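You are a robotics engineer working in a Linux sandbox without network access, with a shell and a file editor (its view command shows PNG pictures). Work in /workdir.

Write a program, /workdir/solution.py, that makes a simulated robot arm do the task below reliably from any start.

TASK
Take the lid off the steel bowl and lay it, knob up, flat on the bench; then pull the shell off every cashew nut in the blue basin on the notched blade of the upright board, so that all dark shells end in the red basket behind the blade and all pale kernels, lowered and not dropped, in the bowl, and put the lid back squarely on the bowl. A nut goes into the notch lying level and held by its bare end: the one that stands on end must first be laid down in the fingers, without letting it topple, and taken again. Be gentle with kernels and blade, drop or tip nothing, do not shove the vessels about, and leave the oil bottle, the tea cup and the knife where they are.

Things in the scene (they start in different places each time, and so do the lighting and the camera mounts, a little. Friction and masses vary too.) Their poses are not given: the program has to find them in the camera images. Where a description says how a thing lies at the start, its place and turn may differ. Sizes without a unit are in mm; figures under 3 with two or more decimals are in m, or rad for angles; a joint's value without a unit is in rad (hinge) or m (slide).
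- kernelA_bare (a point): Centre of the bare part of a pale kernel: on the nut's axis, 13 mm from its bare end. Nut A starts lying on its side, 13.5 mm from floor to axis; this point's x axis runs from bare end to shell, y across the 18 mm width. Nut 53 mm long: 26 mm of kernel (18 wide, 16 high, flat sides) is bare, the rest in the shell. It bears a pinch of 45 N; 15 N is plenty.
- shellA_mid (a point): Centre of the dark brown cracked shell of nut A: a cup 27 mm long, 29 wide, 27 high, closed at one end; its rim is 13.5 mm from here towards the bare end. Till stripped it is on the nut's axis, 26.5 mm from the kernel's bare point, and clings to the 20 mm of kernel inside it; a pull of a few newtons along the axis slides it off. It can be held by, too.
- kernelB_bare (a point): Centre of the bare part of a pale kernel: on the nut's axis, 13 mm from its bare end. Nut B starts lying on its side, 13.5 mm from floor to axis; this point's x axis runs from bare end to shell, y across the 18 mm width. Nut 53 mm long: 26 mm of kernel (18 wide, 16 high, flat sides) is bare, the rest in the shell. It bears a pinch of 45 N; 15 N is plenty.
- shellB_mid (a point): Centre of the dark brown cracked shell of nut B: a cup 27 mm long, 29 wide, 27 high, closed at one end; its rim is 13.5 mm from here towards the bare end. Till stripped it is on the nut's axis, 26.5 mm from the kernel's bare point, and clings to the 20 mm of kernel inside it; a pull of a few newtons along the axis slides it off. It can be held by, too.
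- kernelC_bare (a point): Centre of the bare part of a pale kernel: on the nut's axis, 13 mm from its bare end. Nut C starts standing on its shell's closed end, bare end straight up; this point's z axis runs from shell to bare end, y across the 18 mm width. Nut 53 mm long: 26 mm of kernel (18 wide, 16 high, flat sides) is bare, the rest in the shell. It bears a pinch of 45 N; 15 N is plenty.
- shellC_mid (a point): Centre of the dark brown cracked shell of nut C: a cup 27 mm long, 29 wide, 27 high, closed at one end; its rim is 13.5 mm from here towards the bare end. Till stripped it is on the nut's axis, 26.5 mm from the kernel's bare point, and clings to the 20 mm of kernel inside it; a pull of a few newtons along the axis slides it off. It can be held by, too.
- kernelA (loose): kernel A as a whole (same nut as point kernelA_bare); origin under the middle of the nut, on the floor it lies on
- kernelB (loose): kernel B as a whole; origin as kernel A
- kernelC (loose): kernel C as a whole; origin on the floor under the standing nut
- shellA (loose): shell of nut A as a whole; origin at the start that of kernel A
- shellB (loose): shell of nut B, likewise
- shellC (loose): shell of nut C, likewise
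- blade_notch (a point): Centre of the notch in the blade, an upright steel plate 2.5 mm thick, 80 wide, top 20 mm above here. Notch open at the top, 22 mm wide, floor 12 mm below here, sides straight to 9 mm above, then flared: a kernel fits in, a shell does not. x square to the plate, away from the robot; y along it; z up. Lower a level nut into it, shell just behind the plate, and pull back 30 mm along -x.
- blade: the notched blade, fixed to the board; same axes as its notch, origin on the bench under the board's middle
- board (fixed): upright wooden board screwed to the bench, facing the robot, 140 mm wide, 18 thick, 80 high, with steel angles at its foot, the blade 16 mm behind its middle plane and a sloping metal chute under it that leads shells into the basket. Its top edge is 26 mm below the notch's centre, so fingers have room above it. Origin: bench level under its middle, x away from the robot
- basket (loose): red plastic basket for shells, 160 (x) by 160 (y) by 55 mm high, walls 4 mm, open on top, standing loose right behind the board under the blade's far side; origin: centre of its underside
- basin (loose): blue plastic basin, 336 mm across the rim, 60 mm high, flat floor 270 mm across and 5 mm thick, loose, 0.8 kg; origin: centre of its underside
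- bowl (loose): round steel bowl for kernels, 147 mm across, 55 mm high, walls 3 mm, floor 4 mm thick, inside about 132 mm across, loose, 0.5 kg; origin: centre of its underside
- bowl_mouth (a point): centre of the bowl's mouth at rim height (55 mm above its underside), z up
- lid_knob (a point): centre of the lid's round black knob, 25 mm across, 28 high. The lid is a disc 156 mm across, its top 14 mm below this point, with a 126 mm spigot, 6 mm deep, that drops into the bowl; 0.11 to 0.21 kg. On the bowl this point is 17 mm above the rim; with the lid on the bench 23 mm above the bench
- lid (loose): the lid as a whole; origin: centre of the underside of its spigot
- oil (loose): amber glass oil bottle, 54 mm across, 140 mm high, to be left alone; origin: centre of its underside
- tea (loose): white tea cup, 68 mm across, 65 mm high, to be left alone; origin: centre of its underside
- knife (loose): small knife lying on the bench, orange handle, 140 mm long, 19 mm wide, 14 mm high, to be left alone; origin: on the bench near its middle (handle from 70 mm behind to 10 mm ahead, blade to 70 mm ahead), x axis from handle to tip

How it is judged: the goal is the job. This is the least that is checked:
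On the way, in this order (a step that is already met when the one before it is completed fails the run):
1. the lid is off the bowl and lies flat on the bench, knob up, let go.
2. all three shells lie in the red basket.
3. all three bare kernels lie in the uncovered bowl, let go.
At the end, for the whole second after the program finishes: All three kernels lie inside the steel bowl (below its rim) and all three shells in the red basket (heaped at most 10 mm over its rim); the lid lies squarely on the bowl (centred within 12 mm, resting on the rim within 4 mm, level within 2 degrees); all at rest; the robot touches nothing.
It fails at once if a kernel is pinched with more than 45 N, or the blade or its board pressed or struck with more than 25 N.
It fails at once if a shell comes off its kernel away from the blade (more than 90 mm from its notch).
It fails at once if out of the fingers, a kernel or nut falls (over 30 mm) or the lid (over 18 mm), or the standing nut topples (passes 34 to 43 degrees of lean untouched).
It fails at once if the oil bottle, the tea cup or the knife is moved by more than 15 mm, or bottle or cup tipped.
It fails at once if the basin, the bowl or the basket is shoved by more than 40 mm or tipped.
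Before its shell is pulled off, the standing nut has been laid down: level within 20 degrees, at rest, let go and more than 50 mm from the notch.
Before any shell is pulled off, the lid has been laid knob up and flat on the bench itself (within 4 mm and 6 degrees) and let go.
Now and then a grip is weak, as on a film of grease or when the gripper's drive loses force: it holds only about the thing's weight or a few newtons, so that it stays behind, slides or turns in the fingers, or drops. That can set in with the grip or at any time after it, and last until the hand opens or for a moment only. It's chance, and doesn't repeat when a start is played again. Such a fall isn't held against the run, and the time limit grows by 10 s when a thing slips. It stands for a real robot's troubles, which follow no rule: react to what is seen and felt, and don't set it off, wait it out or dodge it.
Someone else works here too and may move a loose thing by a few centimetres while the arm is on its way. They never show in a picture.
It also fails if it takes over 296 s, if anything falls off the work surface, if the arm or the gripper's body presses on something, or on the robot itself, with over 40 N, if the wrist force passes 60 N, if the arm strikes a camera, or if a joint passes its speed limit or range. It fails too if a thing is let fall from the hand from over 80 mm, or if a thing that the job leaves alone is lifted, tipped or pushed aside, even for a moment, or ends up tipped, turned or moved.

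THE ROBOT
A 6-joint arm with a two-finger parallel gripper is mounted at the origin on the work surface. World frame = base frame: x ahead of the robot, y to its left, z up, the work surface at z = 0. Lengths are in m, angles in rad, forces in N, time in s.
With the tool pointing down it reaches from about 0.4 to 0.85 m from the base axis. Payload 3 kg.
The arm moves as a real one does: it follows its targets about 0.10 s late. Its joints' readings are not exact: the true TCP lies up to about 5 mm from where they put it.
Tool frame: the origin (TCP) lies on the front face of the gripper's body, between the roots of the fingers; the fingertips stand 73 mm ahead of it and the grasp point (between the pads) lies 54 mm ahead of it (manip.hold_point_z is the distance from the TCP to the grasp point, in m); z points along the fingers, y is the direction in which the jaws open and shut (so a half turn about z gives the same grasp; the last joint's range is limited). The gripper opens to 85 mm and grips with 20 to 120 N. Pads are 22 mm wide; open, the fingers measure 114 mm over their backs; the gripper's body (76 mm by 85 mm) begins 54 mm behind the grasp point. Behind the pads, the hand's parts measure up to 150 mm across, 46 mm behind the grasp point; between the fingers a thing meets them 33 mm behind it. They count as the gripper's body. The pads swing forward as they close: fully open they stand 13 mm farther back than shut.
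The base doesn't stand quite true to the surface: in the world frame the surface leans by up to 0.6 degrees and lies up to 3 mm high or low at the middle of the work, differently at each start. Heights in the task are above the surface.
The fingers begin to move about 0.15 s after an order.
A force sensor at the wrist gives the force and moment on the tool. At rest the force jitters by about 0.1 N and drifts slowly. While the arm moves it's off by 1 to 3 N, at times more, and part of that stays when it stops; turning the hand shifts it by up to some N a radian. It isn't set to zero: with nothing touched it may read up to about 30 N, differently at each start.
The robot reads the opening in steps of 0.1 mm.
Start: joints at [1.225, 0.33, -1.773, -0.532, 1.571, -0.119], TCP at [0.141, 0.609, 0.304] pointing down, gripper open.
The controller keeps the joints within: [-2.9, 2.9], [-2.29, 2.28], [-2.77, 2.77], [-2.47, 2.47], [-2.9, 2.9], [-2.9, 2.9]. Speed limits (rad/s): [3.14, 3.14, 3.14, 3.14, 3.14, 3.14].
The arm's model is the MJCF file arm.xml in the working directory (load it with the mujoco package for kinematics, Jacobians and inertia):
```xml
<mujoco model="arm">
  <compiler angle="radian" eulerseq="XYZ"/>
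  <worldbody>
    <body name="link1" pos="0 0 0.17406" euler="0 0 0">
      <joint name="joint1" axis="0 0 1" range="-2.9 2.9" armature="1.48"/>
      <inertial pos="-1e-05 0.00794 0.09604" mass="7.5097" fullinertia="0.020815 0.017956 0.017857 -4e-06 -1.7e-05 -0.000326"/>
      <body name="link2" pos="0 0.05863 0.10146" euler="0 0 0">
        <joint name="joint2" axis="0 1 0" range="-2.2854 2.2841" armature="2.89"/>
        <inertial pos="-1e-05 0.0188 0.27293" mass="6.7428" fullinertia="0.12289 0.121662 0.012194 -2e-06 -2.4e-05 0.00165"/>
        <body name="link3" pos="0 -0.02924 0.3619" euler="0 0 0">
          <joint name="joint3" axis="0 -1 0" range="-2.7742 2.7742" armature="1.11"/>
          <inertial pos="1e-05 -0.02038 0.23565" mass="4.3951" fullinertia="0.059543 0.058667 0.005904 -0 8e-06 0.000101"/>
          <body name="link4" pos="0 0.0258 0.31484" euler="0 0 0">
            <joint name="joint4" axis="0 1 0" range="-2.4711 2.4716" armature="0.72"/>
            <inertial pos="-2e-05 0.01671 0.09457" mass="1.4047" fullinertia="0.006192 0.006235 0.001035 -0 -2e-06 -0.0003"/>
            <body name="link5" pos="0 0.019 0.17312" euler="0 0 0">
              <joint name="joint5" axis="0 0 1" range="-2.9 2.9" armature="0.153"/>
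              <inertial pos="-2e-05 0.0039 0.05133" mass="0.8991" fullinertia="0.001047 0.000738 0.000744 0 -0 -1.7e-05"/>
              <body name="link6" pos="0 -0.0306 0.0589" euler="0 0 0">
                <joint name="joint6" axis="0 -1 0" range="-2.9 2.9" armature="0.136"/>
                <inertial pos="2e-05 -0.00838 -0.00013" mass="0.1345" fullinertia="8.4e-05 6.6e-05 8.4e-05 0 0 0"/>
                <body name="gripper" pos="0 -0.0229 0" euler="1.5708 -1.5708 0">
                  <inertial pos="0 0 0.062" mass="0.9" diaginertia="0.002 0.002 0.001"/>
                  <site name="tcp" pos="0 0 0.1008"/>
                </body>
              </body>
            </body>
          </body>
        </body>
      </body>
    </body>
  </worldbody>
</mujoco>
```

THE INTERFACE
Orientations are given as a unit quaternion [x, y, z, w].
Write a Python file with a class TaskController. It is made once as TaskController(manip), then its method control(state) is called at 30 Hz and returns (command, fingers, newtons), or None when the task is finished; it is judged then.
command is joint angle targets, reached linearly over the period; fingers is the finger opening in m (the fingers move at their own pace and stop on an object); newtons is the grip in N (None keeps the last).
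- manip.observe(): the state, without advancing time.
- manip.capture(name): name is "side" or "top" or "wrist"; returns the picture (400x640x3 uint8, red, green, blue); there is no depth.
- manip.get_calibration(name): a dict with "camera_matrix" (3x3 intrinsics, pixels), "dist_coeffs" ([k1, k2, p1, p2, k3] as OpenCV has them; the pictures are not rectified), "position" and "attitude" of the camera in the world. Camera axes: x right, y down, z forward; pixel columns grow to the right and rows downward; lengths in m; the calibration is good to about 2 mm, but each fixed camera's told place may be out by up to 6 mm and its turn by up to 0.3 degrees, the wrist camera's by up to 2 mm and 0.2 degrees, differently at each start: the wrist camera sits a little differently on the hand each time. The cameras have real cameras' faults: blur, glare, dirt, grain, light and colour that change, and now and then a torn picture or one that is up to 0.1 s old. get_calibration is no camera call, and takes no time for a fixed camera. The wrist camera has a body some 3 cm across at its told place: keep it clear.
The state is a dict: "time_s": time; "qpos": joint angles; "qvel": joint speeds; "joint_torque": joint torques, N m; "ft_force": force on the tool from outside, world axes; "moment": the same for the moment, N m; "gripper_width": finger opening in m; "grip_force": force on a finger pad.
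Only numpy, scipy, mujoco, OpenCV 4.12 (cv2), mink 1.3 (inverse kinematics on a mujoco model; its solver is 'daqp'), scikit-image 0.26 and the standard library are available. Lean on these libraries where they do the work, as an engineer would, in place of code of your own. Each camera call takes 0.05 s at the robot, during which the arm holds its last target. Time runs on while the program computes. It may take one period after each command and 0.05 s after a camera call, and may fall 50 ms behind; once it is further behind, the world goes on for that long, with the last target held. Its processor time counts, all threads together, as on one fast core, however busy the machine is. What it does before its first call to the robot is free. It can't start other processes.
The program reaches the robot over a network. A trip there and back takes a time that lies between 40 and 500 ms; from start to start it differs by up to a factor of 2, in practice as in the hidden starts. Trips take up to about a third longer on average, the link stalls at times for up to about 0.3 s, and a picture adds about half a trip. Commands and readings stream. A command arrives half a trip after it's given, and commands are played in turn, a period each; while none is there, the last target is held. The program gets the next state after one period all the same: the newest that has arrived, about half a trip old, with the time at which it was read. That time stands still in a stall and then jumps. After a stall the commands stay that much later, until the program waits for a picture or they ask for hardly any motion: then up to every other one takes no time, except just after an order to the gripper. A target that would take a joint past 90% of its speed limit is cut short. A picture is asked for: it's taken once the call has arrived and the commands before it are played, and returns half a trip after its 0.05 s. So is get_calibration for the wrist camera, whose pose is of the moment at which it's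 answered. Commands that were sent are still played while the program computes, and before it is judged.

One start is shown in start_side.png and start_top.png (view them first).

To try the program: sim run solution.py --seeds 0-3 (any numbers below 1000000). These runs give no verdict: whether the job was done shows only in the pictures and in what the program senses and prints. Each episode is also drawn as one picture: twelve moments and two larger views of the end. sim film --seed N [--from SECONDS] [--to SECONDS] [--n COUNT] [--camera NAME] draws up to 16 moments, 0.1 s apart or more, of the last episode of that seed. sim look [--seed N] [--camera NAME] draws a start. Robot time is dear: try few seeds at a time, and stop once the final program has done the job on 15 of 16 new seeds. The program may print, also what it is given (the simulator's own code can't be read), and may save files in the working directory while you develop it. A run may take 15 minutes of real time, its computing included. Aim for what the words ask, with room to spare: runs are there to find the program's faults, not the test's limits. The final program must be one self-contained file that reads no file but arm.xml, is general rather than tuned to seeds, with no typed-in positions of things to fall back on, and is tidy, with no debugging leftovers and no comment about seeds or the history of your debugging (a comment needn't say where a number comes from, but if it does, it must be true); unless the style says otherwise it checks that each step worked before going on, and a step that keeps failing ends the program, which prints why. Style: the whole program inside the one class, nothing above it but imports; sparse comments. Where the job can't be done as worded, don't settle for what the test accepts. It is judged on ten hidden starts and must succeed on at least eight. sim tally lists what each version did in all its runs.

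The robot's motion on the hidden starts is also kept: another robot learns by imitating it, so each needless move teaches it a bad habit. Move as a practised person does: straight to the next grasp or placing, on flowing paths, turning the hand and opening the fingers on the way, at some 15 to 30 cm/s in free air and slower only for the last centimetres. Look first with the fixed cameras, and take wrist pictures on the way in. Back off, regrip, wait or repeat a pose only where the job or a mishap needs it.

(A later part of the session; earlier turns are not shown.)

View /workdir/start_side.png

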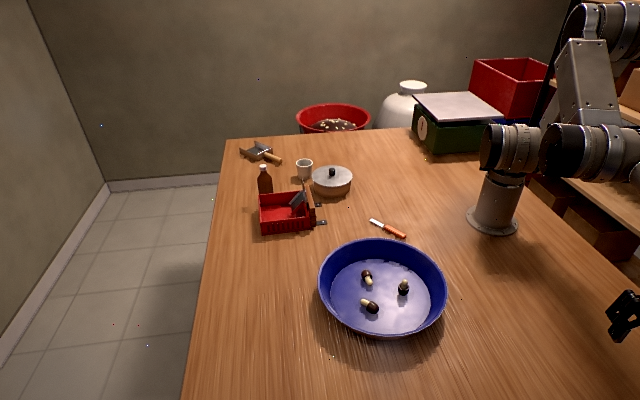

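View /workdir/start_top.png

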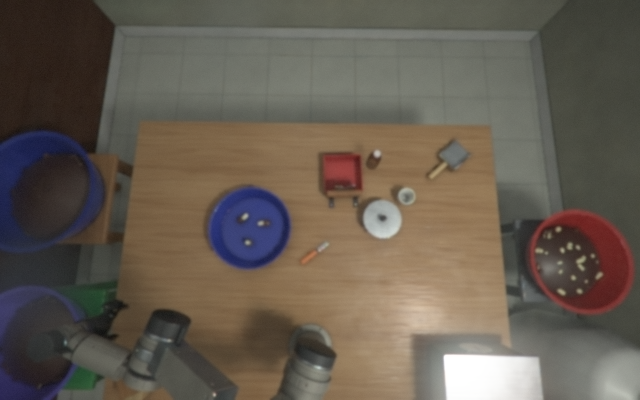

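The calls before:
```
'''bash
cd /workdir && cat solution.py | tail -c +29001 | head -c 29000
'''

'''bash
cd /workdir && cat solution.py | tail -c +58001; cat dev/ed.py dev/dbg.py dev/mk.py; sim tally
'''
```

```text
< 0.07 or in_basket:
            return self.level(point) + self.VESSEL_FLOOR
        return self.level(point) + self.LID_ON_BENCH * (self.apart(point, self.lid) < 0.078)

    def work_area(self, view, z):
        """The bench in front of the arm at height z: a grid, its colour against the wood's, and what is in reach."""
        grid, uv = self.plan_view(view, np.array([0.55, 0, z]), 160, 0.004)
        reach = (abs(np.linalg.norm(grid[..., :2], axis=2) - 0.6) < 0.3) & (grid[..., 0] > 0.2)
        tone = self.sample(view["tone"], uv)
        return grid, tone - np.median(tone[reach], 0), reach

    @staticmethod
    def roundest(grid, layer, allowed, radius):
        r = np.hypot(*np.mgrid[-50:51, -50:51]) * 0.004
        inside, around = r < radius, (r > radius) & (r < radius + 0.02)
        score = cv2.filter2D(layer, -1, inside / inside.sum() - around / around.sum()) * allowed
        return np.r_[grid.reshape(-1, 3)[score.argmax()], 0, 0, 0]

    def find_basket(self, view):
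        """The basket's pose and how much of its far half is dark, counted in shells."""
        grid, tone, reach = self.work_area(view, self.RIM_Z)
        labels, _ = ndimage.label((tone[..., 0] > 0.25) & reach)
        red = labels == 1 + np.argmax(np.bincount(labels.ravel(), minlength=2)[1:])
        centre, size, angle = cv2.minAreaRect(grid[red][:, :2].astype(np.float32))
        if not 0.12 < min(size) <= max(size) < 0.2:
            return None
        basket = np.r_[centre, 0, self.wrap(np.radians(angle), np.pi / 2), 0, 0]
        x, y, _ = np.moveaxis((grid - basket[:3]) @ self.turn(basket), 2, 0)
        redness = tone[..., 0][(abs(x - 0.028) < 0.04) & (abs(y) < 0.062)]
        return basket, np.sum(redness < 0.6 * np.percentile(redness, 70)) * 0.004 ** 2 / 0.0006

    def survey(self, view):
        """Rough places of basin, basket, board, lid and bottle from the top camera."""
        grid, tone, reach = self.work_area(view, self.RIM_Z)
        blue = tone[..., 1] - tone[..., 0]
        basin = self.roundest(grid, blue, reach, 0.168)
        reach &= np.linalg.norm(grid - basin[:3], axis=2) > 0.2
        lid, match = self.fit(view, "lid", self.roundest(grid, blue * reach, reach, 0.078), (0.005, 0.005, 0, 0, 0, 0), (2, 2))
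        basket, _ = self.find_basket(view) or (None, 0)
        if basket is None or match < 0.45:
            return None
        basin[2] = self.BASIN_FLOOR
        board = np.r_[self.place((-0.075, 0, self.NOTCH_Z), basket), basket[3:]]
        grid, tone, reach = self.work_area(view, 0.14)
        for thing, radius in ((basin, 0.19), (lid, 0.1), (basket, 0.09), (board, 0.09)):
            reach &= np.linalg.norm(grid[..., :2] - thing[:2], axis=2) > radius
        return basin, basket, board, lid, self.roundest(grid, tone[..., 2], reach, 0.013)

    def free_spot(self, view):
        """The nearest patch of bare bench beside the bowl that the lid can be carried straight to."""
        grid, uv = self.plan_view(view, np.r_[self.bowl[:2], 0.01], 100, 0.004)
        tone = self.sample(view["tone"], uv)
        tone -= np.median(tone, (0, 1))
        detail = np.linalg.norm(tone - cv2.GaussianBlur(tone, (0, 0), 4), axis=2)
        clutter = np.maximum(np.linalg.norm(tone[..., :2], axis=2) / 0.2, detail / 0.08)
        away = np.linalg.norm(grid - grid[100, 100], axis=2)
        clutter = np.clip(clutter - 0.6, 0, 1) * (away > 0.095)
        cover = cv2.filter2D(clutter.astype(np.float32), -1, (np.hypot(*np.mgrid[-27:28, -27:28]) < 27) / 100)
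        radius = np.linalg.norm(grid[..., :2], axis=2)
        halfway = cover[np.ix_(*[50 + np.arange(201) // 2] * 2)]
        to_board = np.linalg.norm(grid[..., :2] - self.board[:2], axis=2)
        cost = cover + 0.3 * halfway + 4 * away + 10 * np.maximum(0, 0.3 - to_board)
        cost[(away < 0.185) | (away > 0.28) | (radius < 0.42) | (radius > 0.75)] = np.inf
        return grid.reshape(-1, 3)[cost.argmin(), :2]

    def guesses(self, point, names):
        floor = self.floor(point)
        turns = {"lying": np.arange(24) * np.pi / 12, "kernel": np.arange(12) * np.pi / 12, "standing": [0]}
        return [(name, np.r_[point[:2], floor + self.RISE[name], yaw, np.pi / 2 * (name == "standing"), 0])
                for name in names for yaw in turns[name]]

    def find_basin(self, view):
        """The centre of the basin's floor; the size of that circle gives its height."""
        _, pose, _ = self.scan(view, [("basin", self.basin)], 0.06, 0.002, 0.145)[0]
        pose, match = self.fit(view, "basin", pose, (0.005, 0.005, 0.005, 0, 0, 0), (8, 5, 3, 3))
        return pose if match > 0.45 else None

    def find_nuts(self, view):
        """Rough poses of the three nuts from the side camera. The top one helps to tell which is standing."""
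        lying = self.scan(view, self.guesses(self.basin, ["lying"]), 0.12, 0.002, 0.05, 3)
        if lying[-1][2] < 0.55:
            return None
        bright = cv2.dilate(cv2.GaussianBlur(self.overview["pale"], (0, 0), 1), np.ones((3, 3)))
        standing, odds = [], []
        for _, pose, score in lying:
            _, upright, upright_score = self.scan(view, self.guesses(pose, ["standing"]), 0.025, 0.002, 0.05)[0]
            ends = np.array([self.place((-0.017, 0, 0), p) for p in (upright, pose)])
            up, down = self.sample(bright, self.project(self.overview, ends)[None])[0]
            standing.append(("standing", upright))
            odds.append(upright_score - score + 0.3 * (up - down))
        return [standing[i] if i == np.argmax(odds) else lying[i][:2] for i in range(3)]

    def refine(self, view, name, pose):
        pose = np.r_[self.onto(view, pose[:3], self.floor(pose) + self.RISE[name]), pose[3:]]
        if name == "standing":
            spread, column, turns = (0.005, 0.005, 0.0005, 1, 0, 0), 3, np.arange(6) * np.pi / 3
        else:
            spread, column, turns = (0.005, 0.005, 0.0005, 0.2, 0, 0.3), 5, np.arange(4) * np.pi / 2
        pose, match = self.fit(view, name, pose, spread, (6, 4, 2))
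        if match < 0.25:
            return pose, match
        fits = [self.fit(view, name, pose + turn * np.eye(6)[column], spread, (3, 2, 2)) for turn in turns]
        return max(fits, key=lambda fit: fit[1])

    def coloured_right(self, view, name, pose):
        """Tells a nut or kernel from an empty shell, a glint or the knife, whose orange handle is in line with it."""
        def probe(key, points):
            return self.sample(view[key], self.project(view, self.place(points, pose))[None])[0]

        end = [(x, y, 0) for x in (-0.021, -0.018) for y in (-0.003, 0, 0.003)]
        red, blue, _ = probe("tone", end).mean(0)
        if red > 0.2 or blue > (0.02 if name == "kernel" else 0.1):
            return False
        if name != "kernel":
            shell = [(0.01, y, 0) for y in (-0.012, -0.009, 0.009, 0.012)]
            return probe("pale", end).mean() > np.median(probe("pale", shell)) + 0.1
        tone = probe("tone", [(x, y, 0) for x in (-0.07, -0.055, 0.05, 0.065) for y in (0, -0.025, 0.025)])
        orange = (tone[:, 0] - tone[:, 1]).reshape(4, 3)
        return not np.any((orange[:, 0] > orange[:, 1:].max(1) + 0.2).reshape(2, 2).all(1))

    def pieces(self, view, point, names, radius, count):
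        """Yields the nuts or kernels seen round a point as (name, pose), the likeliest first."""
        matches = self.scan(view, self.guesses(point, names), radius, 0.002, 0.05, count)
        for name, pose, score in sorted(matches, key=lambda m: self.apart(m[1], point) - 0.2 * m[2]):
            if score > 0.45:
                pose, match = self.refine(view, name, pose)
                least = 0.65 if name == "kernel" else 0.45 if self.apart(pose, point) < 0.015 else 0.52
                if match > least and self.coloured_right(view, name, pose):
                    yield name, pose

    def find_piece(self, view, point, names, radius=0.06, count=3):
        """A nut or kernel that is neither one of the waiting nuts nor in the bowl."""
        for name, pose in self.pieces(view, point, names, radius, count):
            waiting = any(self.apart(pose, other) < min(0.035, self.apart(pose, point)) for _, other in self.nuts)
            if not waiting and self.apart(pose, self.bowl) > 0.07:
                return name, pose
        return None

    def find_kernels(self, view):
        matches = self.scan(view, self.guesses(self.bowl, ["kernel"]), 0.05, 0.002, 0.04, 4, gap=0.015)
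        kernels = []
        for _, pose, score in matches:
            if score < 0.45:
                break
            pose, match = self.refine(view, "kernel", pose)
            axis = [self.place([(x, 0, 0) for x in (-0.018, -0.003, 0.012)], p) for p in [pose] + kernels]
            alone = all(np.linalg.norm(axis[0][:, None] - other, axis=2).min() > 0.011 for other in axis[1:])
            if match > 0.56 and alone:
                kernels.append(pose)
        return kernels

    def find_lid(self, view, guess):
        _, pose, _ = self.scan(view, [("lid", guess)], 0.08, 0.003, 0.09)[0]
        pose, match = self.fit(view, "lid", pose, (0.02, 0.02, 0.02, 0, 0.2, 0.2), (14, 8, 5, 3, 2))
        return pose if match > 0.6 else None

    def find_bowl(self, view):
        _, pose, _ = self.scan(view, [("bowl", self.bowl)], 0.06, 0.002, 0.085)[0]
        pose, match = self.fit(view, "bowl", pose, (0.005, 0.005, 0, 0, 0, 0), (4, 2, 2))
        return pose if match > 0.45 else None

    def find_board(self, view):
        if self.board_known:
            starts = [self.board]
        else:
            starts = [self.scan(view, [("board", self.board + (0, 0, 0, turn, 0, 0))], 0.03, 0.001, 0.08)[0]
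                      for turn in np.radians(np.arange(-6, 7, 2))]
            starts = [pose for _, pose, _ in sorted(starts, key=lambda m: -m[2])[:3]]
        fits = [self.fit(view, "board", pose, (0.003, 0.003, 0.001, 0.03, 0, 0), (4, 3, 2, 2)) for pose in starts]
        pose, match = max(fits, key=lambda fit: fit[1])
        return pose if match > 0.45 else None

    def held_pose(self, view, offset):
        """World pose of a thing that lies level at an offset (ahead, left, up) from the fingertips."""
        axes = view["axes"] * (1, -1, -1)
        return np.r_[view["tip"] + axes @ offset, Rotation.from_matrix(axes).as_euler("ZYX")]

    def find_held(self, view, name):
        """The pose of the nut or kernel in the fingers, if it still lies about as it was taken."""
        start = self.held_pose(view, self.offset)
        spread = (0.003, 0.003, 0.001, 0.1, 0.1, 0.3)
        fits = [self.fit(view, name, start + (0, 0, 0, 0, 0, roll), spread, (8, 4, 2, 2))
                for roll in np.arange(4) * np.pi / 2]
        pose, match = max(fits, key=lambda fit: fit[1])
        return pose if match > (0.5 if name == "lying" else 0.38) else None

    def shell_is_on(self, view):
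        probes = self.place([(x, y, 0) for x in (-0.01, 0.011) for y in (-0.003, 0, 0.003)],
                            self.held_pose(view, self.offset))
        neck, end = self.sample(view["pale"], self.project(view, probes)[None]).reshape(2, 3).mean(1)
        return end < neck - 0.1

    def find_held_lid(self, view):
        start = self.held_pose(view, (0, 0, -0.006))
        fits = [self.fit(view, "lid", start - (0, 0, sag, 0, 0, 0), (0.003, 0.003, 0.005, 0, 0.05, 0.05), (10, 5, 2, 2))
                for sag in (0, 0.01)]
        lid, match = max(fits, key=lambda fit: fit[1])
        bowl = self.find_bowl(self.without(view, "lid", lid))
        return None if bowl is None else (lid if match > 0.4 else start, bowl)

    # ---- outline matching ----

    @staticmethod
    def make_shapes():
        """Each shape is a list of convex parts (points, layer, drawn); lower layers hide higher ones."""
        a = np.linspace(0, 2 * np.pi, 24, endpoint=False)

        def ring(x, r, y=0.0):
            return np.c_[np.full(24, x), y + r * np.cos(a), r * np.sin(a)]

        def dome(x, r, y):
            return np.vstack([ring(x + r * np.cos(t), abs(r) * np.sin(t), y) for t in np.linspace(0.1, 2.4, 9)])

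        def disc(r, z, x=0.0, y=0.0):
            t = np.linspace(0, 2 * np.pi, 60, endpoint=False)
            return np.c_[x + r * np.cos(t), y + r * np.sin(t), np.full(60, z)]

        def box(xs, ys, zs):
            return np.array([(x, y, z) for x in xs for y in ys for z in zs], float)

        def line(p, q):
            return np.array([p, q], float)

        waist = ring(-7, 8.3, 1.15)
        bare = np.vstack([dome(-18.4, -8.25, -0.9), waist])
        neck = np.vstack([waist, ring(0, 8.2, 1.0)])
        shell = np.vstack([ring(x, r) for x, r in
                           ((0, 13.9), (7, 14.2), (14, 13.8), (21, 11.7), (24, 9.4), (26, 6.4), (27.1, 2))])
        board = [(box((-1.25, 1.25), (-11, 11), (-12,)), 1, True), (box((-25, -7), (-70, 70), (-26,)), 3, True),
                 (box((-25, -7), (-70, 70), (-27, -106)), 4, False)]
        pads = []
        for s in (1, -1):
            board += [(box((-1.25, 1.25), (s * 18, s * 40), (20,)), 0, True),
                      (line((1.25, s * 40, 18), (1.25, s * 40, -24)), 1, True),
                      (line((0, s * 11, 9), (0, s * 11, -10)), 1, True),
                      (box((-1.25, 1.25), (s * 13, s * 40), (18, -60)), 2, False),
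                      (disc(3.9, -101, -52, s * 52), 5, True),
                      (box((-65, -25), (s * 40.5, s * 63.5), (-103,)), 6, True)]
            pads += [(line((10, s * 43.5, -13), (10, s * 48, -13)), 0, True),
                     (line((9, s * 42.7, -13), (-9, s * 42.7, -13)), 0, True),
                     (line((-11, s * 42.7, -16), (-11, s * 42.7, -34)), 0, True)]
        shapes = {
            "from shell end": [(shell, 0, True), (bare, 1, True), (neck, 1, True)],
            "from bare end": [(bare, 0, True), (neck, 0, True), (shell, 1, True)],
            "kernel": [(bare, 0, True), (neck, 0, True), (np.vstack([ring(0, 8.2, 1.0), dome(11.4, 8.4, -0.8)]), 0, True)],
            "lid": [(disc(12.3, 28), 0, True), (np.vstack([disc(77.8, 0), disc(77.8, -2)]), 1, True)],
            "bowl": [(disc(73.3, 0), 0, True)],
            "basin": [(disc(134.5, 0), 0, True)],
            "board": board,
            "pads": pads,
        }
        return {name: [(p / 1000, layer, drawn) for p, layer, drawn in parts] for name, parts in shapes.items()}

    @staticmethod
    def turn(pose):
        return Rotation.from_euler("ZYX", pose[3:6]).as_matrix()

    def place(self, points, pose):
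        return np.asarray(points) @ self.turn(pose).T + pose[:3]

    @staticmethod
    def project(view, points):
        c = (points - view["p"]) @ view["R"]
        x, y = c[..., 0] / c[..., 2], c[..., 1] / c[..., 2]
        k1, k2, p1, p2, k3 = view["D"]
        r = np.minimum(x * x + y * y, 1.6)
        f = 1 + r * (k1 + r * (k2 + r * k3))
        xy = np.stack([x * f + 2 * p1 * x * y + p2 * (r + 2 * x * x), y * f + p1 * (r + 2 * y * y) + 2 * p2 * x * y], -1)
        return xy * np.diag(view["K"])[:2] + view["K"][:2, 2]

    @staticmethod
    def onto(view, points, z):
        """Slides points along their lines of sight to height z."""
        ray = points - view["p"]
        return view["p"] + ray * (z - view["p"][2]) / ray[..., 2:]

    def make_view(self, name, image, q, width):
        view = dict(self.cameras[name], clear=np.ones(image.shape[:2], np.uint8))
        view["rgb"] = cv2.GaussianBlur(image.astype(np.float32), (0, 0), 0.7)
        log = cv2.log(view["rgb"] + 12)
        view["tone"] = cv2.transform(log, np.array([[1, -1, 0], [0, -1, 1], [0, 0.35, 0]], np.float32))
        r, g, b = cv2.split(log)
        view["pale"] = np.minimum(np.minimum(r, g), b)
        view["clear"][[0, -1]] = view["clear"][:, [0, -1]] = 0
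        if name == "wrist":
            view["clear"][365:] = 0
            finger = np.array([(12, 0, 1), (-12, 0, 1), (12, 9, 1), (12, 16, -8), (14, 36, -48), (8, 50, -85),
                               (-12, 0, -38), (-12, 0, -70)]) / 1000 + (0, width / 2, -0.013 * (width / 0.085) ** 2.5)
            for side in (1, -1):
                self.hide(view, finger * (1, side, 1))
            tip, axes = self.forward(q)
            view.update(p=tip + axes @ view["p"], R=axes @ view["R"], tip=tip, axes=axes)
        return view

    def hide(self, view, points):
        hull = cv2.convexHull(self.project(view, points).round().astype(np.int32))
        cv2.fillConvexPoly(view["clear"], hull, 0)
        cv2.polylines(view["clear"], [hull], True, 0, 3)

    def without(self, view, name, pose):
        view = dict(view, clear=view["clear"].copy())
        for points, _, _ in self.parts(view, name, pose):
            self.hide(view, self.place(points, pose))
        return view

    def parts(self, view, name, pose):
        if name in ("lying", "standing"):
            name = "from shell end" if (view["p"] - pose[:3]) @ self.turn(pose)[:, 0] > 0 else "from bare end"
        return self.shapes[name]

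    def outline(self, view, name, pose, step):
        """Points of the shape's visible outline in its own frame, and their normals in the picture."""
        axes, rims = self.turn(pose), []
        for points, layer, drawn in self.parts(view, name, pose):
            uv = self.project(view, points @ axes.T + pose[:3])
            a = cv2.convexHull(uv.astype(np.float32), returnPoints=False)[:, 0]
            b = np.r_[a[1:], a[0]]
            edge = uv[b] - uv[a]
            length = np.hypot(*edge.T) + 1e-9
            normal = edge[:, ::-1] * (1, -1) / length[:, None]
            ends = np.cumsum(length)
            s = np.arange(step / 2, ends[-1] if drawn else 0, step)
            k = np.searchsorted(ends, s)
            t = ((ends[k] - s) / length[k])[:, None]
            rims.append((points[a[k]] * t + points[b[k]] * (1 - t), uv[b[k]] - t * edge[k], normal[k],
                         layer, normal, (normal * uv[a]).sum(1)))
        shown = []
        for i, (points, uv, normals, layer, _, _) in enumerate(rims):
            keep = np.ones(len(uv), bool)
            for j, (_, _, _, other, sides, offsets) in enumerate(rims):
                if j != i and other <= layer and len(sides) > 2:
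                    keep &= (uv @ sides.T - offsets).max(1) > (-0.05 if other == layer else 1.5)
            shown.append((points[keep], normals[keep]))
        return [np.vstack(column) for column in zip(*shown)]

    @staticmethod
    def sample(layer, uv):
        return cv2.remap(layer, uv.astype(np.float32), None, cv2.INTER_LINEAR, borderMode=cv2.BORDER_REPLICATE)

    def fit(self, view, name, pose, spread, reaches=(6, 4, 2, 2)):
        """Moves the outline onto the picture's edges. Returns the pose and the share of the outline that fits."""
        start, spread = np.array(pose, float), np.array(spread, float)
        pose, free = start.copy(), np.flatnonzero(spread)
        for reach in reaches:
            points, normals = self.outline(view, name, pose, 2.5)
            uv = self.project(view, self.place(points, pose))
            seen = self.sample(view["clear"], uv[None])[0] > 0
            if seen.sum() < max(12, 0.2 * len(seen)):
                return pose, 0.0
            points, normals, uv = points[seen], normals[seen], uv[seen]
            s = np.arange(-reach - 2.5, reach + 2.6, 0.5)
            across = uv[:, None] + s[:, None] * normals[:, None]
            tone, rgb = (np.linalg.norm(p[:, 2:] - p[:, :-2], axis=2)
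                         for p in (self.sample(view[key], across) for key in ("tone", "rgb")))
            s = s[1:-1]
            peak = np.argmax(tone * np.exp(-0.5 * (s / (reach + 0.5)) ** 2), 1)
            sharp = rgb ** 3 * np.exp(-0.5 * ((s - s[peak, None]) / 1.5) ** 2) + 1e-9
            gap = sharp @ s / sharp.sum(1)
            trust = np.clip(tone[np.arange(len(peak)), peak] / 0.04, 0, 1) ** 2
            nudges = np.eye(6)[free] * spread * 1e-3
            slope = np.stack([((self.project(view, self.place(points, pose + d)) - uv) * normals).sum(1) * 1e3
                              for d in nudges], 1)
            drift, change = (pose - start)[free] / spread[free], np.zeros(len(free))
            for scale in (reach, reach / 2, reach / 3, reach / 4):
                weighted = slope.T * trust / (1 + ((gap - slope @ change) / scale) ** 2)
                change = np.linalg.solve(weighted @ slope + np.eye(len(free)), weighted @ gap - drift)
            pose[free] += change * spread[free]
        return pose, float(np.mean(np.sqrt(trust) / (1 + (gap - slope @ change) ** 2)))

    def plan_view(self, view, centre, cells, cell):
        """The world points of a square level grid and where the picture shows them."""
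        steps = np.arange(-cells, cells + 1) * cell
        grid = np.stack(np.meshgrid(steps, steps, [0.0], indexing="ij"), -1)[:, :, 0] + centre
        return grid, self.project(view, grid)

    def scan(self, view, guesses, radius, cell, size, count=1, gap=0.03):
        """Slides each (name, pose) guess over the level and returns the best separate matches."""
        centre, half = guesses[0][1][:3], int(size / cell)
        grid, uv = self.plan_view(view, centre, int(radius / cell) + half, cell)
        clear = cv2.erode(self.sample(view["clear"], uv), np.ones((3, 3)))
        tone, pale = self.sample(view["tone"], uv), self.sample(view["pale"], uv)
        gx, gy = (cv2.Sobel(tone, -1, *order, scale=1 / 8) for order in ((0, 1), (1, 0)))
        ones = np.ones((1, 3), np.float32)
        xx, yy, xy = (cv2.transform(g, ones) for g in (gx * gx, gy * gy, gx * gy))
        field = np.dstack([xx - yy, 2 * xy]) * (clear / (xx + yy + 0.03 ** 2))[..., None]
        field = cv2.GaussianBlur(field, (0, 0), 0.7)
        inner = (slice(half, -half),) * 2
        blots = cv2.blur(pale, (5, 5))
        scores = []
        for name, pose in guesses:
            points, _ = self.outline(view, name, pose, 360 * cell / np.linalg.norm(view["p"] - centre))
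            at = (self.onto(view, self.place(points, pose), centre[2]) - centre)[:, :2] / cell
            along = np.gradient(at, axis=0)
            angle = 2 * np.arctan2(along[:, 0], -along[:, 1])
            score = np.zeros(pale[inner].shape, np.float32)
            n = len(score)
            cells = np.clip(at.round().astype(int) + half, 0, 2 * half)
            for (i, j), c, s in zip(cells, np.cos(angle), np.sin(angle)):
                score += cv2.transform(field[i:i + n, j:j + n], np.array([[c, s]])) / len(at)
            if name in self.RISE:
                spots = {"lying": [(-0.016, 0, 0), (0.012, 0.007, 0), (0.012, -0.007, 0)],
                         "standing": [(-0.018, 0, 0), (0.005, 0.013, 0), (0.005, -0.013, 0), (0.005, 0, 0.013), (0.005, 0, -0.013)],
                         "kernel": [(-0.003, 0, 0), (-0.003, 0.016, 0), (-0.003, -0.016, 0)]}[name]
                at = (self.onto(view, self.place(spots, pose), centre[2]) - centre)[:, :2] / cell
                light, *dark = (blots[i:i + n, j:j + n] for i, j in np.clip(at.round().astype(int) + half, 0, 2 * half))
                score += 0.3 * np.clip((light - np.mean(dark, 0)) / 0.7, -1, 1)
            scores.append(score)
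        scores, grid = np.array(scores), grid[inner]
        best = scores.max(0) - 9 * (np.linalg.norm(grid - centre, axis=2) > radius)
        matches = []
        for _ in range(count):
            i, j = np.unravel_index(best.argmax(), best.shape)
            name, pose = guesses[scores[:, i, j].argmax()]
            matches.append((name, pose + np.r_[grid[i, j] - centre, 0, 0, 0], float(best[i, j])))
            best[np.linalg.norm(grid - grid[i, j], axis=2) < gap] = -9
        return matches

    # ---- motion ----

    def forward(self, q):
        self.data.qpos[:] = q
        mujoco.mj_kinematics(self.model, self.data)
        axes = self.data.site_xmat[0].reshape(3, 3).copy()
        return self.data.site_xpos[0] + self.TIP * axes[:, 2], axes

    @staticmethod
    def hand_axes(pose):
        return Rotation.from_euler("ZXY", [pose[3], np.pi, pose[4]]).as_matrix()

    def inverse(self, pose, q, steps=2):
        axes = self.hand_axes(pose)
        self.task.set_target(mink.SE3.from_rotation_and_translation(
            mink.SO3.from_matrix(axes), pose[:3] - self.TIP * axes[:, 2]))
        self.config.update(q)
        for _ in range(steps):
            self.config.integrate_inplace(mink.solve_ik(self.config, [self.task], 1, "daqp", 1e-5, limits=[]), 1)
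        return self.config.q

    def reachable(self, pose):
        q = self.q
        for share in (0.25, 0.5, 0.75, 1):
            q = self.inverse(self.pose + share * (pose - self.pose), q, 3)
        miss = np.linalg.norm(self.forward(q)[0] - pose[:3])
        return (miss < 0.001 and q[2] < -0.45 and self.data.body("link4").xpos[2] > 0.1
                and np.all(abs(q) < self.model.jnt_range[:, 1] - 0.02))

    @staticmethod
    def wrap(angle, period=2 * np.pi):
        return (angle + period / 2) % period - period / 2

    @staticmethod
    def heading(yaw):
        return np.array([np.cos(yaw), np.sin(yaw), 0.0])

    def outward(self, point):
        """The hand's yaw above this point with the last joint in the middle of its range."""
        offset = sum(self.model.body(f"link{i}").pos[1] for i in range(2, 6))
        return np.arctan2(point[1], point[0]) - np.arcsin(offset / np.hypot(point[0], point[1]))

    def hand_yaw(self, point, yaw):
        return self.outward(point) + np.clip(self.wrap(yaw - self.outward(point)), -self.TURN, self.TURN)

    @staticmethod
    def above(pose, height):
        return pose + np.array([0, 0, height, 0, 0])

    def clearance(self, pose, opening, avoid=()):
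        """Least distance from the hand and its camera to the vessels, the board, the bottle and the given nuts."""
        def ring(centre, radius, z):
            t = np.arange(0, 2 * np.pi, 0.006 / radius)
            return np.c_[centre[0] + radius * np.cos(t), centre[1] + radius * np.sin(t), np.full(len(t), z)]

        def frame(origin, x0, x1, y, z0, z1):
            corners = np.array([(x0, y, z0), (x1, y, z1), (x1, -y, z1), (x0, -y, z0), (x0, y, z0)])
            return self.place(np.linspace(corners[:-1], corners[1:], 25).reshape(-1, 3), origin)

        points = [ring(self.basin, 0.135 + 0.033 * t, 0.06 * t) for t in (0.2, 0.4, 0.6, 0.8, 1)]
        points += [ring(self.bowl, 0.07, z) for z in (0.015, 0.035, 0.055)]
        points += [frame(self.basket, -0.08, 0.08, 0.08, z, z) for z in (0.015, 0.035, 0.055)]
        points += [frame(self.board, -0.025, -0.007, 0.07, z, z) for z in (-0.09, -0.07, -0.05, -0.026)]
        points += [frame(self.board, 0, 0, 0.04, 0, 0.02), frame(self.board, 0, 0.06, 0.03, -0.015, -0.065)]
        points += [ring(self.bottle, r, z) for r, z in ((0.033, 0.06), (0.033, 0.1), (0.02, 0.14))]
        points += [ring(thing, 0.014, self.RISE[name] + z) for name, thing in avoid for z in (0.012, 0.03)]
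        local = (np.vstack(points) - pose[:3]) @ self.hand_axes(pose)
        w = opening / 2
        boxes = np.array([(0, 0, -0.025, 0.012, w + 0.014, 0.025), (0, 0, -0.07, 0.018, w + 0.033, 0.024),
                          (0, 0, -0.17, 0.04, 0.044, 0.097), (0.074, 0.005, -0.142, 0.02, 0.02, 0.02)])
        outside = abs(local[:, None] - boxes[:, :3]) - boxes[:, 3:]
        return (np.linalg.norm(np.maximum(outside, 0), axis=2) + np.minimum(outside.max(2), 0)).min()

    def route(self, goal, height):
        """Legs that rise to a height and cross to the goal, passing high wherever the blade or the bottle is near."""
        start = self.above(self.pose, max(0.0, height - self.pose[2]))
        legs = [(start, self.BRISK)]
        line = np.linspace(start, goal, 21)
        x, y, _ = ((line[:, :3] - self.board[:3]) @ self.turn(self.board)).T
        by_bottle = np.linalg.norm(line[:, :2] - self.bottle[:2], axis=1) < 0.11
        safe = 0.19 if by_bottle.any() or self.held_width else 0.16
        close = np.flatnonzero(((x > -0.11) & (abs(y) < 0.15) | by_bottle) & (line[:, 2] < safe))
        for i in sorted({*close[:1], *close[-1:]}):
            legs.append((np.r_[line[i, :2], safe, line[i, 3:]], self.FAST))
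        return legs + [(goal, self.FAST)]

    def tick(self):
        yield
        if self.held_width and self.state["gripper_width"] < self.held_width - 0.007:
            self.held_width = None

    def pause(self, seconds):
        for _ in range(round(seconds / self.DT)):
            yield from self.tick()

    def glide(self, *legs, guard=None, blend=0.55, opening=None, lead=0.0):
        """Flows through (pose, speed) legs and sets the opening after the first.

        With a guard in N, the last leg and any at feeling speed end at a contact, and True is returned.
        """
        poses, speeds = np.array([self.pose] + [pose for pose, _ in legs]), np.array([speed for _, speed in legs])
        lengths = np.linalg.norm(np.diff(poses, axis=0) * (1, 1, 1, 0.14, 0.2), axis=1)
        tim
```

```text
es = np.r_[0, np.cumsum(lengths / speeds + 1e-6)]
        window = np.hanning(round(blend / self.DT) + 2)[1:-1]
        clock = np.arange(2 - len(window), times[-1] / self.DT + len(window)) * self.DT
        path = np.stack([np.convolve(np.interp(clock, times, column), window / window.sum(), "valid")
                         for column in poses.T], 1)
        starts = (times[:-1] + blend / 2) / self.DT
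        armed = int(starts[min([len(legs) - 1, *np.flatnonzero(speeds <= self.FEEL)])])
        carrying, forces = self.held_width, [self.state["ft_force"]]
        for i, pose in enumerate(np.vstack([path] + [path[-1]] * (4 if guard else 0))):
            leg = max(0, np.searchsorted(starts, i, "right") - 1)
            step, self.pose = pose - self.pose, pose
            self.q = self.inverse(pose, self.q)
            self.lead = lead * np.exp(-i * self.DT / self.SERVO_TIME)
            if opening and (leg > 0 or len(legs) == 1):
                self.opening = opening
            for _ in range(20):
                yield from self.tick()
                if carrying and not self.held_width:
                    yield from self.brake(step)
                    raise self.Mishap("it slipped out of the fingers")
                if not self.stale:
                    forces.append(self.state["ft_force"])
                if not guard or i < armed:
                    forces = forces[-6:]
                    break
                tip = self.forward(self.state["qpos"])[0]
                push = np.linalg.norm(forces[-2:] - np.median(forces, 0), axis=1)
                if push.min() > guard or push[-1] > 2 * guard:
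                    self.pose = np.r_[tip + (0, 0, 0.001), pose[3:]]
                    self.q, self.lead = self.inverse(self.pose, self.q), 0.0
                    yield from self.pause(0.1)
                    return True
                # The arm is stiff, so a feeling target never runs far ahead of it, however slow the link.
                if speeds[leg] > self.FEEL or tip[2] - pose[2] < 0.0007 + 0.19 * speeds[leg]:
                    break
        self.lead = 0.0
        return False

    def brake(self, step):
        self.lead = 0.0
        for share in np.linspace(0.8, 0.1, 5):
            self.pose = self.pose + share * step * (1, 1, step[2] > 0, 1, 1)
            self.q = self.inverse(self.pose, self.q)
            yield

    def grip(self, width):
        self.opening = 0.0
        before, widths = self.state["gripper_width"], []
        for _ in range(60):
            yield
            if not self.stale:
                widths.append(self.state["gripper_width"])
            if len(widths) > 3 and widths[-1] < before - 0.002 and np.ptp(widths[-3:]) < 0.0003:
                break
        if not width - 0.004 < widths[-1] < width + 0.009:
            yield from self.release(max(self.OPEN, widths[-1] + 0.008))
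            raise self.Mishap(f"the fingers closed to {widths[-1] * 1000:.1f} mm")
        self.held_width, self.gripped_at = min(width, widths[-1]), self.state["time_s"]

    def release(self, opening):
        self.opening, self.held_width = opening, None
        for _ in range(45):
            yield
            if self.state["gripper_width"] > opening - 0.003:
                break

    def look(self, camera="wrist", settle=0.17):
        carrying = self.held_width
        yield from self.pause(settle)
        if carrying and not self.held_width:
            raise self.Mishap("it slipped out of the fingers")
        image = self.manip.capture(camera)
        self.state = self.manip.observe()
        self.looked_at = self.state["time_s"]
        self.view = self.make_view(camera, image, self.state["qpos"], self.state["gripper_width"])

    def see(self, finder, *arguments, **how):
        """Runs a finder on a fresh picture, and on a second one if the first gave nothing."""
        for _ in range(2):
            yield from self.look(**how)
            found = finder(self.view, *arguments)
            if found is not None:
                return found
        return None
def sub(f,a,b):
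    f={'h':'dev/p0_head.py','t':'dev/p1_task.py','f':'dev/p2_find.py','v':'dev/p3_vision.py','m':'dev/p4_motion.py'}.get(f,f)
    s=open(f).read(); assert s.count(a)==1,(f,a,s.count(a)); open(f,'w').write(s.replace(a,b))
def between(f,a,b,new):
    f={'h':'dev/p0_head.py','t':'dev/p1_task.py','f':'dev/p2_find.py','v':'dev/p3_vision.py','m':'dev/p4_motion.py'}.get(f,f)
    s=open(f).read(); i=s.index(a); j=s.index(b,i); open(f,'w').write(s[:i]+new+s[j:])
import sys,pickle,time,numpy as np,traceback
sys.path.insert(0,'/workdir')
import solution
np.set_printoptions(precision=4,suppress=True,linewidth=170)
class TaskController(solution.TaskController):
    def __init__(s,m):
        s.L=dict(views=[],log=[],fits=[],ev=[]); super().__init__(m)
        s.key='%.5f'%s.cameras['side']['p'][0]; print('key',s.key)
        for n in ('lid_off','approach','pick','pick_standing','lay_down','strip','pull','deposit','lid_on','grip','release','search'):
            if hasattr(s,n): s.wrapg(n)
        for n in [a for a in dir(s) if a.startswith('find_')]+['survey']: s.wrapf(n)
    def wrapg(s,n):
        f=getattr(s,n)
        def g(*a,**k):
            s.L['ev'].append((s.state['time_s'],n))
            try: r=yield from f(*a,**k)
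            except s.Mishap as e:
                pass
                raise
            if n=='grip': s.L['ev'].append((s.state['time_s'],'w=%.1f'%(1000*s.state['gripper_width'])))
            return r
        setattr(s,n,g)
    def wrapf(s,n):
        f=getattr(s,n)
        def g(v,*a,**k):
            t=time.process_time(); s.cur=[]; r=f(v,*a,**k)
            s.L['fits'].append(dict(i=len(s.L['views'])-1,n=n,a=a,r=r,cpu=time.process_time()-t,all=s.cur,board=getattr(s,'board',None),basin=getattr(s,'basin',None),bowl=getattr(s,'bowl',None),lid=getattr(s,'lid',None),levels=list(s.levels))); return r
        setattr(s,n,g)
    cur=[]
    def find_basket(s,v):
        r=super().find_basket(v); s.L['ev'].append((s.state['time_s'],'w=sh%.1f'%(r[1] if r else -1))); return r
    def glide(s,*legs,**k):
        r=yield from super().glide(*legs,**k)
        if k.get('guard') and legs[-1][1]<.031: s.L['ev'].append((s.state['time_s'],'w=[%s%.1f]'%('T' if r else '-',1000*(s.pose[2]-legs[-1][0][2]))))
        return r
    def lid_is_on(s):
        r=super().lid_is_on()
        if s.apart(s.lid,s.bowl)<.05: print('lid on?',r,(s.lid-s.bowl)[:2]*1000,(s.lid-s.covered)[2]*1000,np.degrees((s.lid-s.covered)[4:]),np.degrees(s.covered[4:]))
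        return r
    def fit(s,v,n,*a,**k):
        r=super().fit(v,n,*a,**k); s.cur.append((n,*r)); return r
    def make_view(s,n,im,q,w):
        s.L['views'].append((n,im,q,w,s.state['time_s'])); return super().make_view(n,im,q,w)
    def control(s,st):
        try: r=super().control(st)
        except Exception: traceback.print_exc(file=sys.stdout); r=None
        s.L['log'].append(np.r_[st['time_s'],st['qpos'],s.q,st['ft_force'],st['gripper_width'],st['grip_force'],s.pose,s.opening,st['moment']])
        if np.linalg.norm(st['ft_force']-s.L['log'][0][13:16])>35 and not s.L.get('hit'):
            s.L['hit']=1; print('HARD CONTACT',st['time_s'],s.L['ev'][-3:])
        if r is None:
            A=np.array(s.L['log']); w=(A[:,17]<8)&(A[:,23]==0)&(A[:,16]>.012)&(abs(np.gradient(A[:,16]))<2e-4)&(np.roll(A[:,23],14)==0); e=np.flatnonzero(np.diff(np.r_[0,w,0])).reshape(-1,2)
            print('weak:',['%.1f+%.1f'%(A[a,0],(b-a)/30) for a,b in e])
            from scipy.ndimage import median_filter
            F=np.linalg.norm(A[:,13:16]-median_filter(A[:,13:16],(91,1)),axis=1); ev=[x for x in s.L['ev'] if x[1][:2]!='w=' and x[1] not in('grip','release')]+[(1e3,'')]
            print('F:',' '.join('%s=%.0f'%(a[1][:6],F[(A[:,0]>=a[0])&(A[:,0]<=b[0])].max(initial=0)) for a,b in zip(ev,ev[1:]) if a[1]!='approach' or F[(A[:,0]>=a[0])&(A[:,0]<=b[0])].max(initial=0)>6),'gripmax %.0f'%A[:,17].max())
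            for t0,n in s.L['ev']:
                if n=='pull':
                    B=A[(A[:,0]>=t0)&(A[:,0]<t0+1.2)]; R=s.turn(np.r_[0,0,0,B[0,21],0,0]); e=(np.array([s.forward(q)[0] for q in B[:,1:7]])-B[0,18:21])@R*1000; F=(B[:,13:16]-B[0,13:16])@R
                    print('  pull y %.1f..%.1f z %.1f..%.1f F'%(e[:,1].min(),e[:,1].max(),e[:,2].min(),e[:,2].max()),F[abs(F).argmax(0),[0,1,2]].round(1),end=';')
            M={}
            for f in s.L['fits']:
                if f['all']: M.setdefault(f['n'][5:]+(f['a'][0][0] if f['n']=='find_held' else ''),[]).append(max(a[2] for a in f['all']))
            print('\nmin match',{k:round(min(v),2) for k,v in M.items()},'levels',np.round([l[2]*1000 for l in s.levels],1))
            s.L['cams']=s.cameras; pickle.dump(s.L,open('/workdir/d/run_%s.pkl'%s.key,'wb'))
            print(' '.join(n if n[:2]=='w=' else '%s@%.0f'%(n,t) for t,n in s.L['ev'] if n not in('grip','release')))
        return r
import sys
# fault injection for development: (event, occurrence, delay s, duration s, extra opening m)
open('/workdir/dev/inj.py','w').write('''import sys; sys.path.insert(0,'/workdir/dev')
import dbg
PLAN=%s
class TaskController(dbg.TaskController):
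    def control(s,st):
        r=super().control(st)
        if r is None: return r
        for j,(n,k,d,dur,w) in enumerate(PLAN.get(s.key,PLAN.get('*',[]))):
            T=[t for t,e in s.L['ev'] if e==n]
            if len(T)>k and 0<=st['time_s']-T[k]-d<dur and s.opening==0: return r[0],w,r[2]
        return r
'''%sys.argv[1])
version 1, dev/probe.py: 8 runs, on seeds 0-7; peak wrist force 0 N, highest fall 0 mm, largest shift of a thing to be left alone 0 mm
version 2, dev/ex1.py: 4 runs, on seeds 0-3; peak wrist force 2 N, highest fall 0 mm, largest shift of a thing to be left alone 0 mm
version 3, dev/dbg.py: 2 runs, on seeds 0-1; peak wrist force 51 N, highest fall 38 mm, largest shift of a thing to be left alone 0 mm
version 4, dev/dbg.py: 4 runs, on seeds 1-4; peak wrist force 30 N, highest fall 36 mm, largest shift of a thing to be left alone 2 mm
version 5, dev/dbg.py: 4 runs, on seeds 4-7; peak wrist force 18 N, highest fall 36 mm, largest shift of a thing to be left alone 0 mm
version 6, dev/inj.py: 4 runs, on seeds 0-2,4; peak wrist force 62 N, highest fall 103 mm, largest shift of a thing to be left alone 356 mm
version 7, dev/inj.py: 4 runs, on seeds 0-3; peak wrist force 59 N, highest fall 95 mm, largest shift of a thing to be left alone 10 mm
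version 8, dev/inj.py: 3 runs, on seeds 1,3,5; peak wrist force 36 N, highest fall 97 mm, largest shift of a thing to be left alone 0 mm
The program as it stands hasn't run.
```

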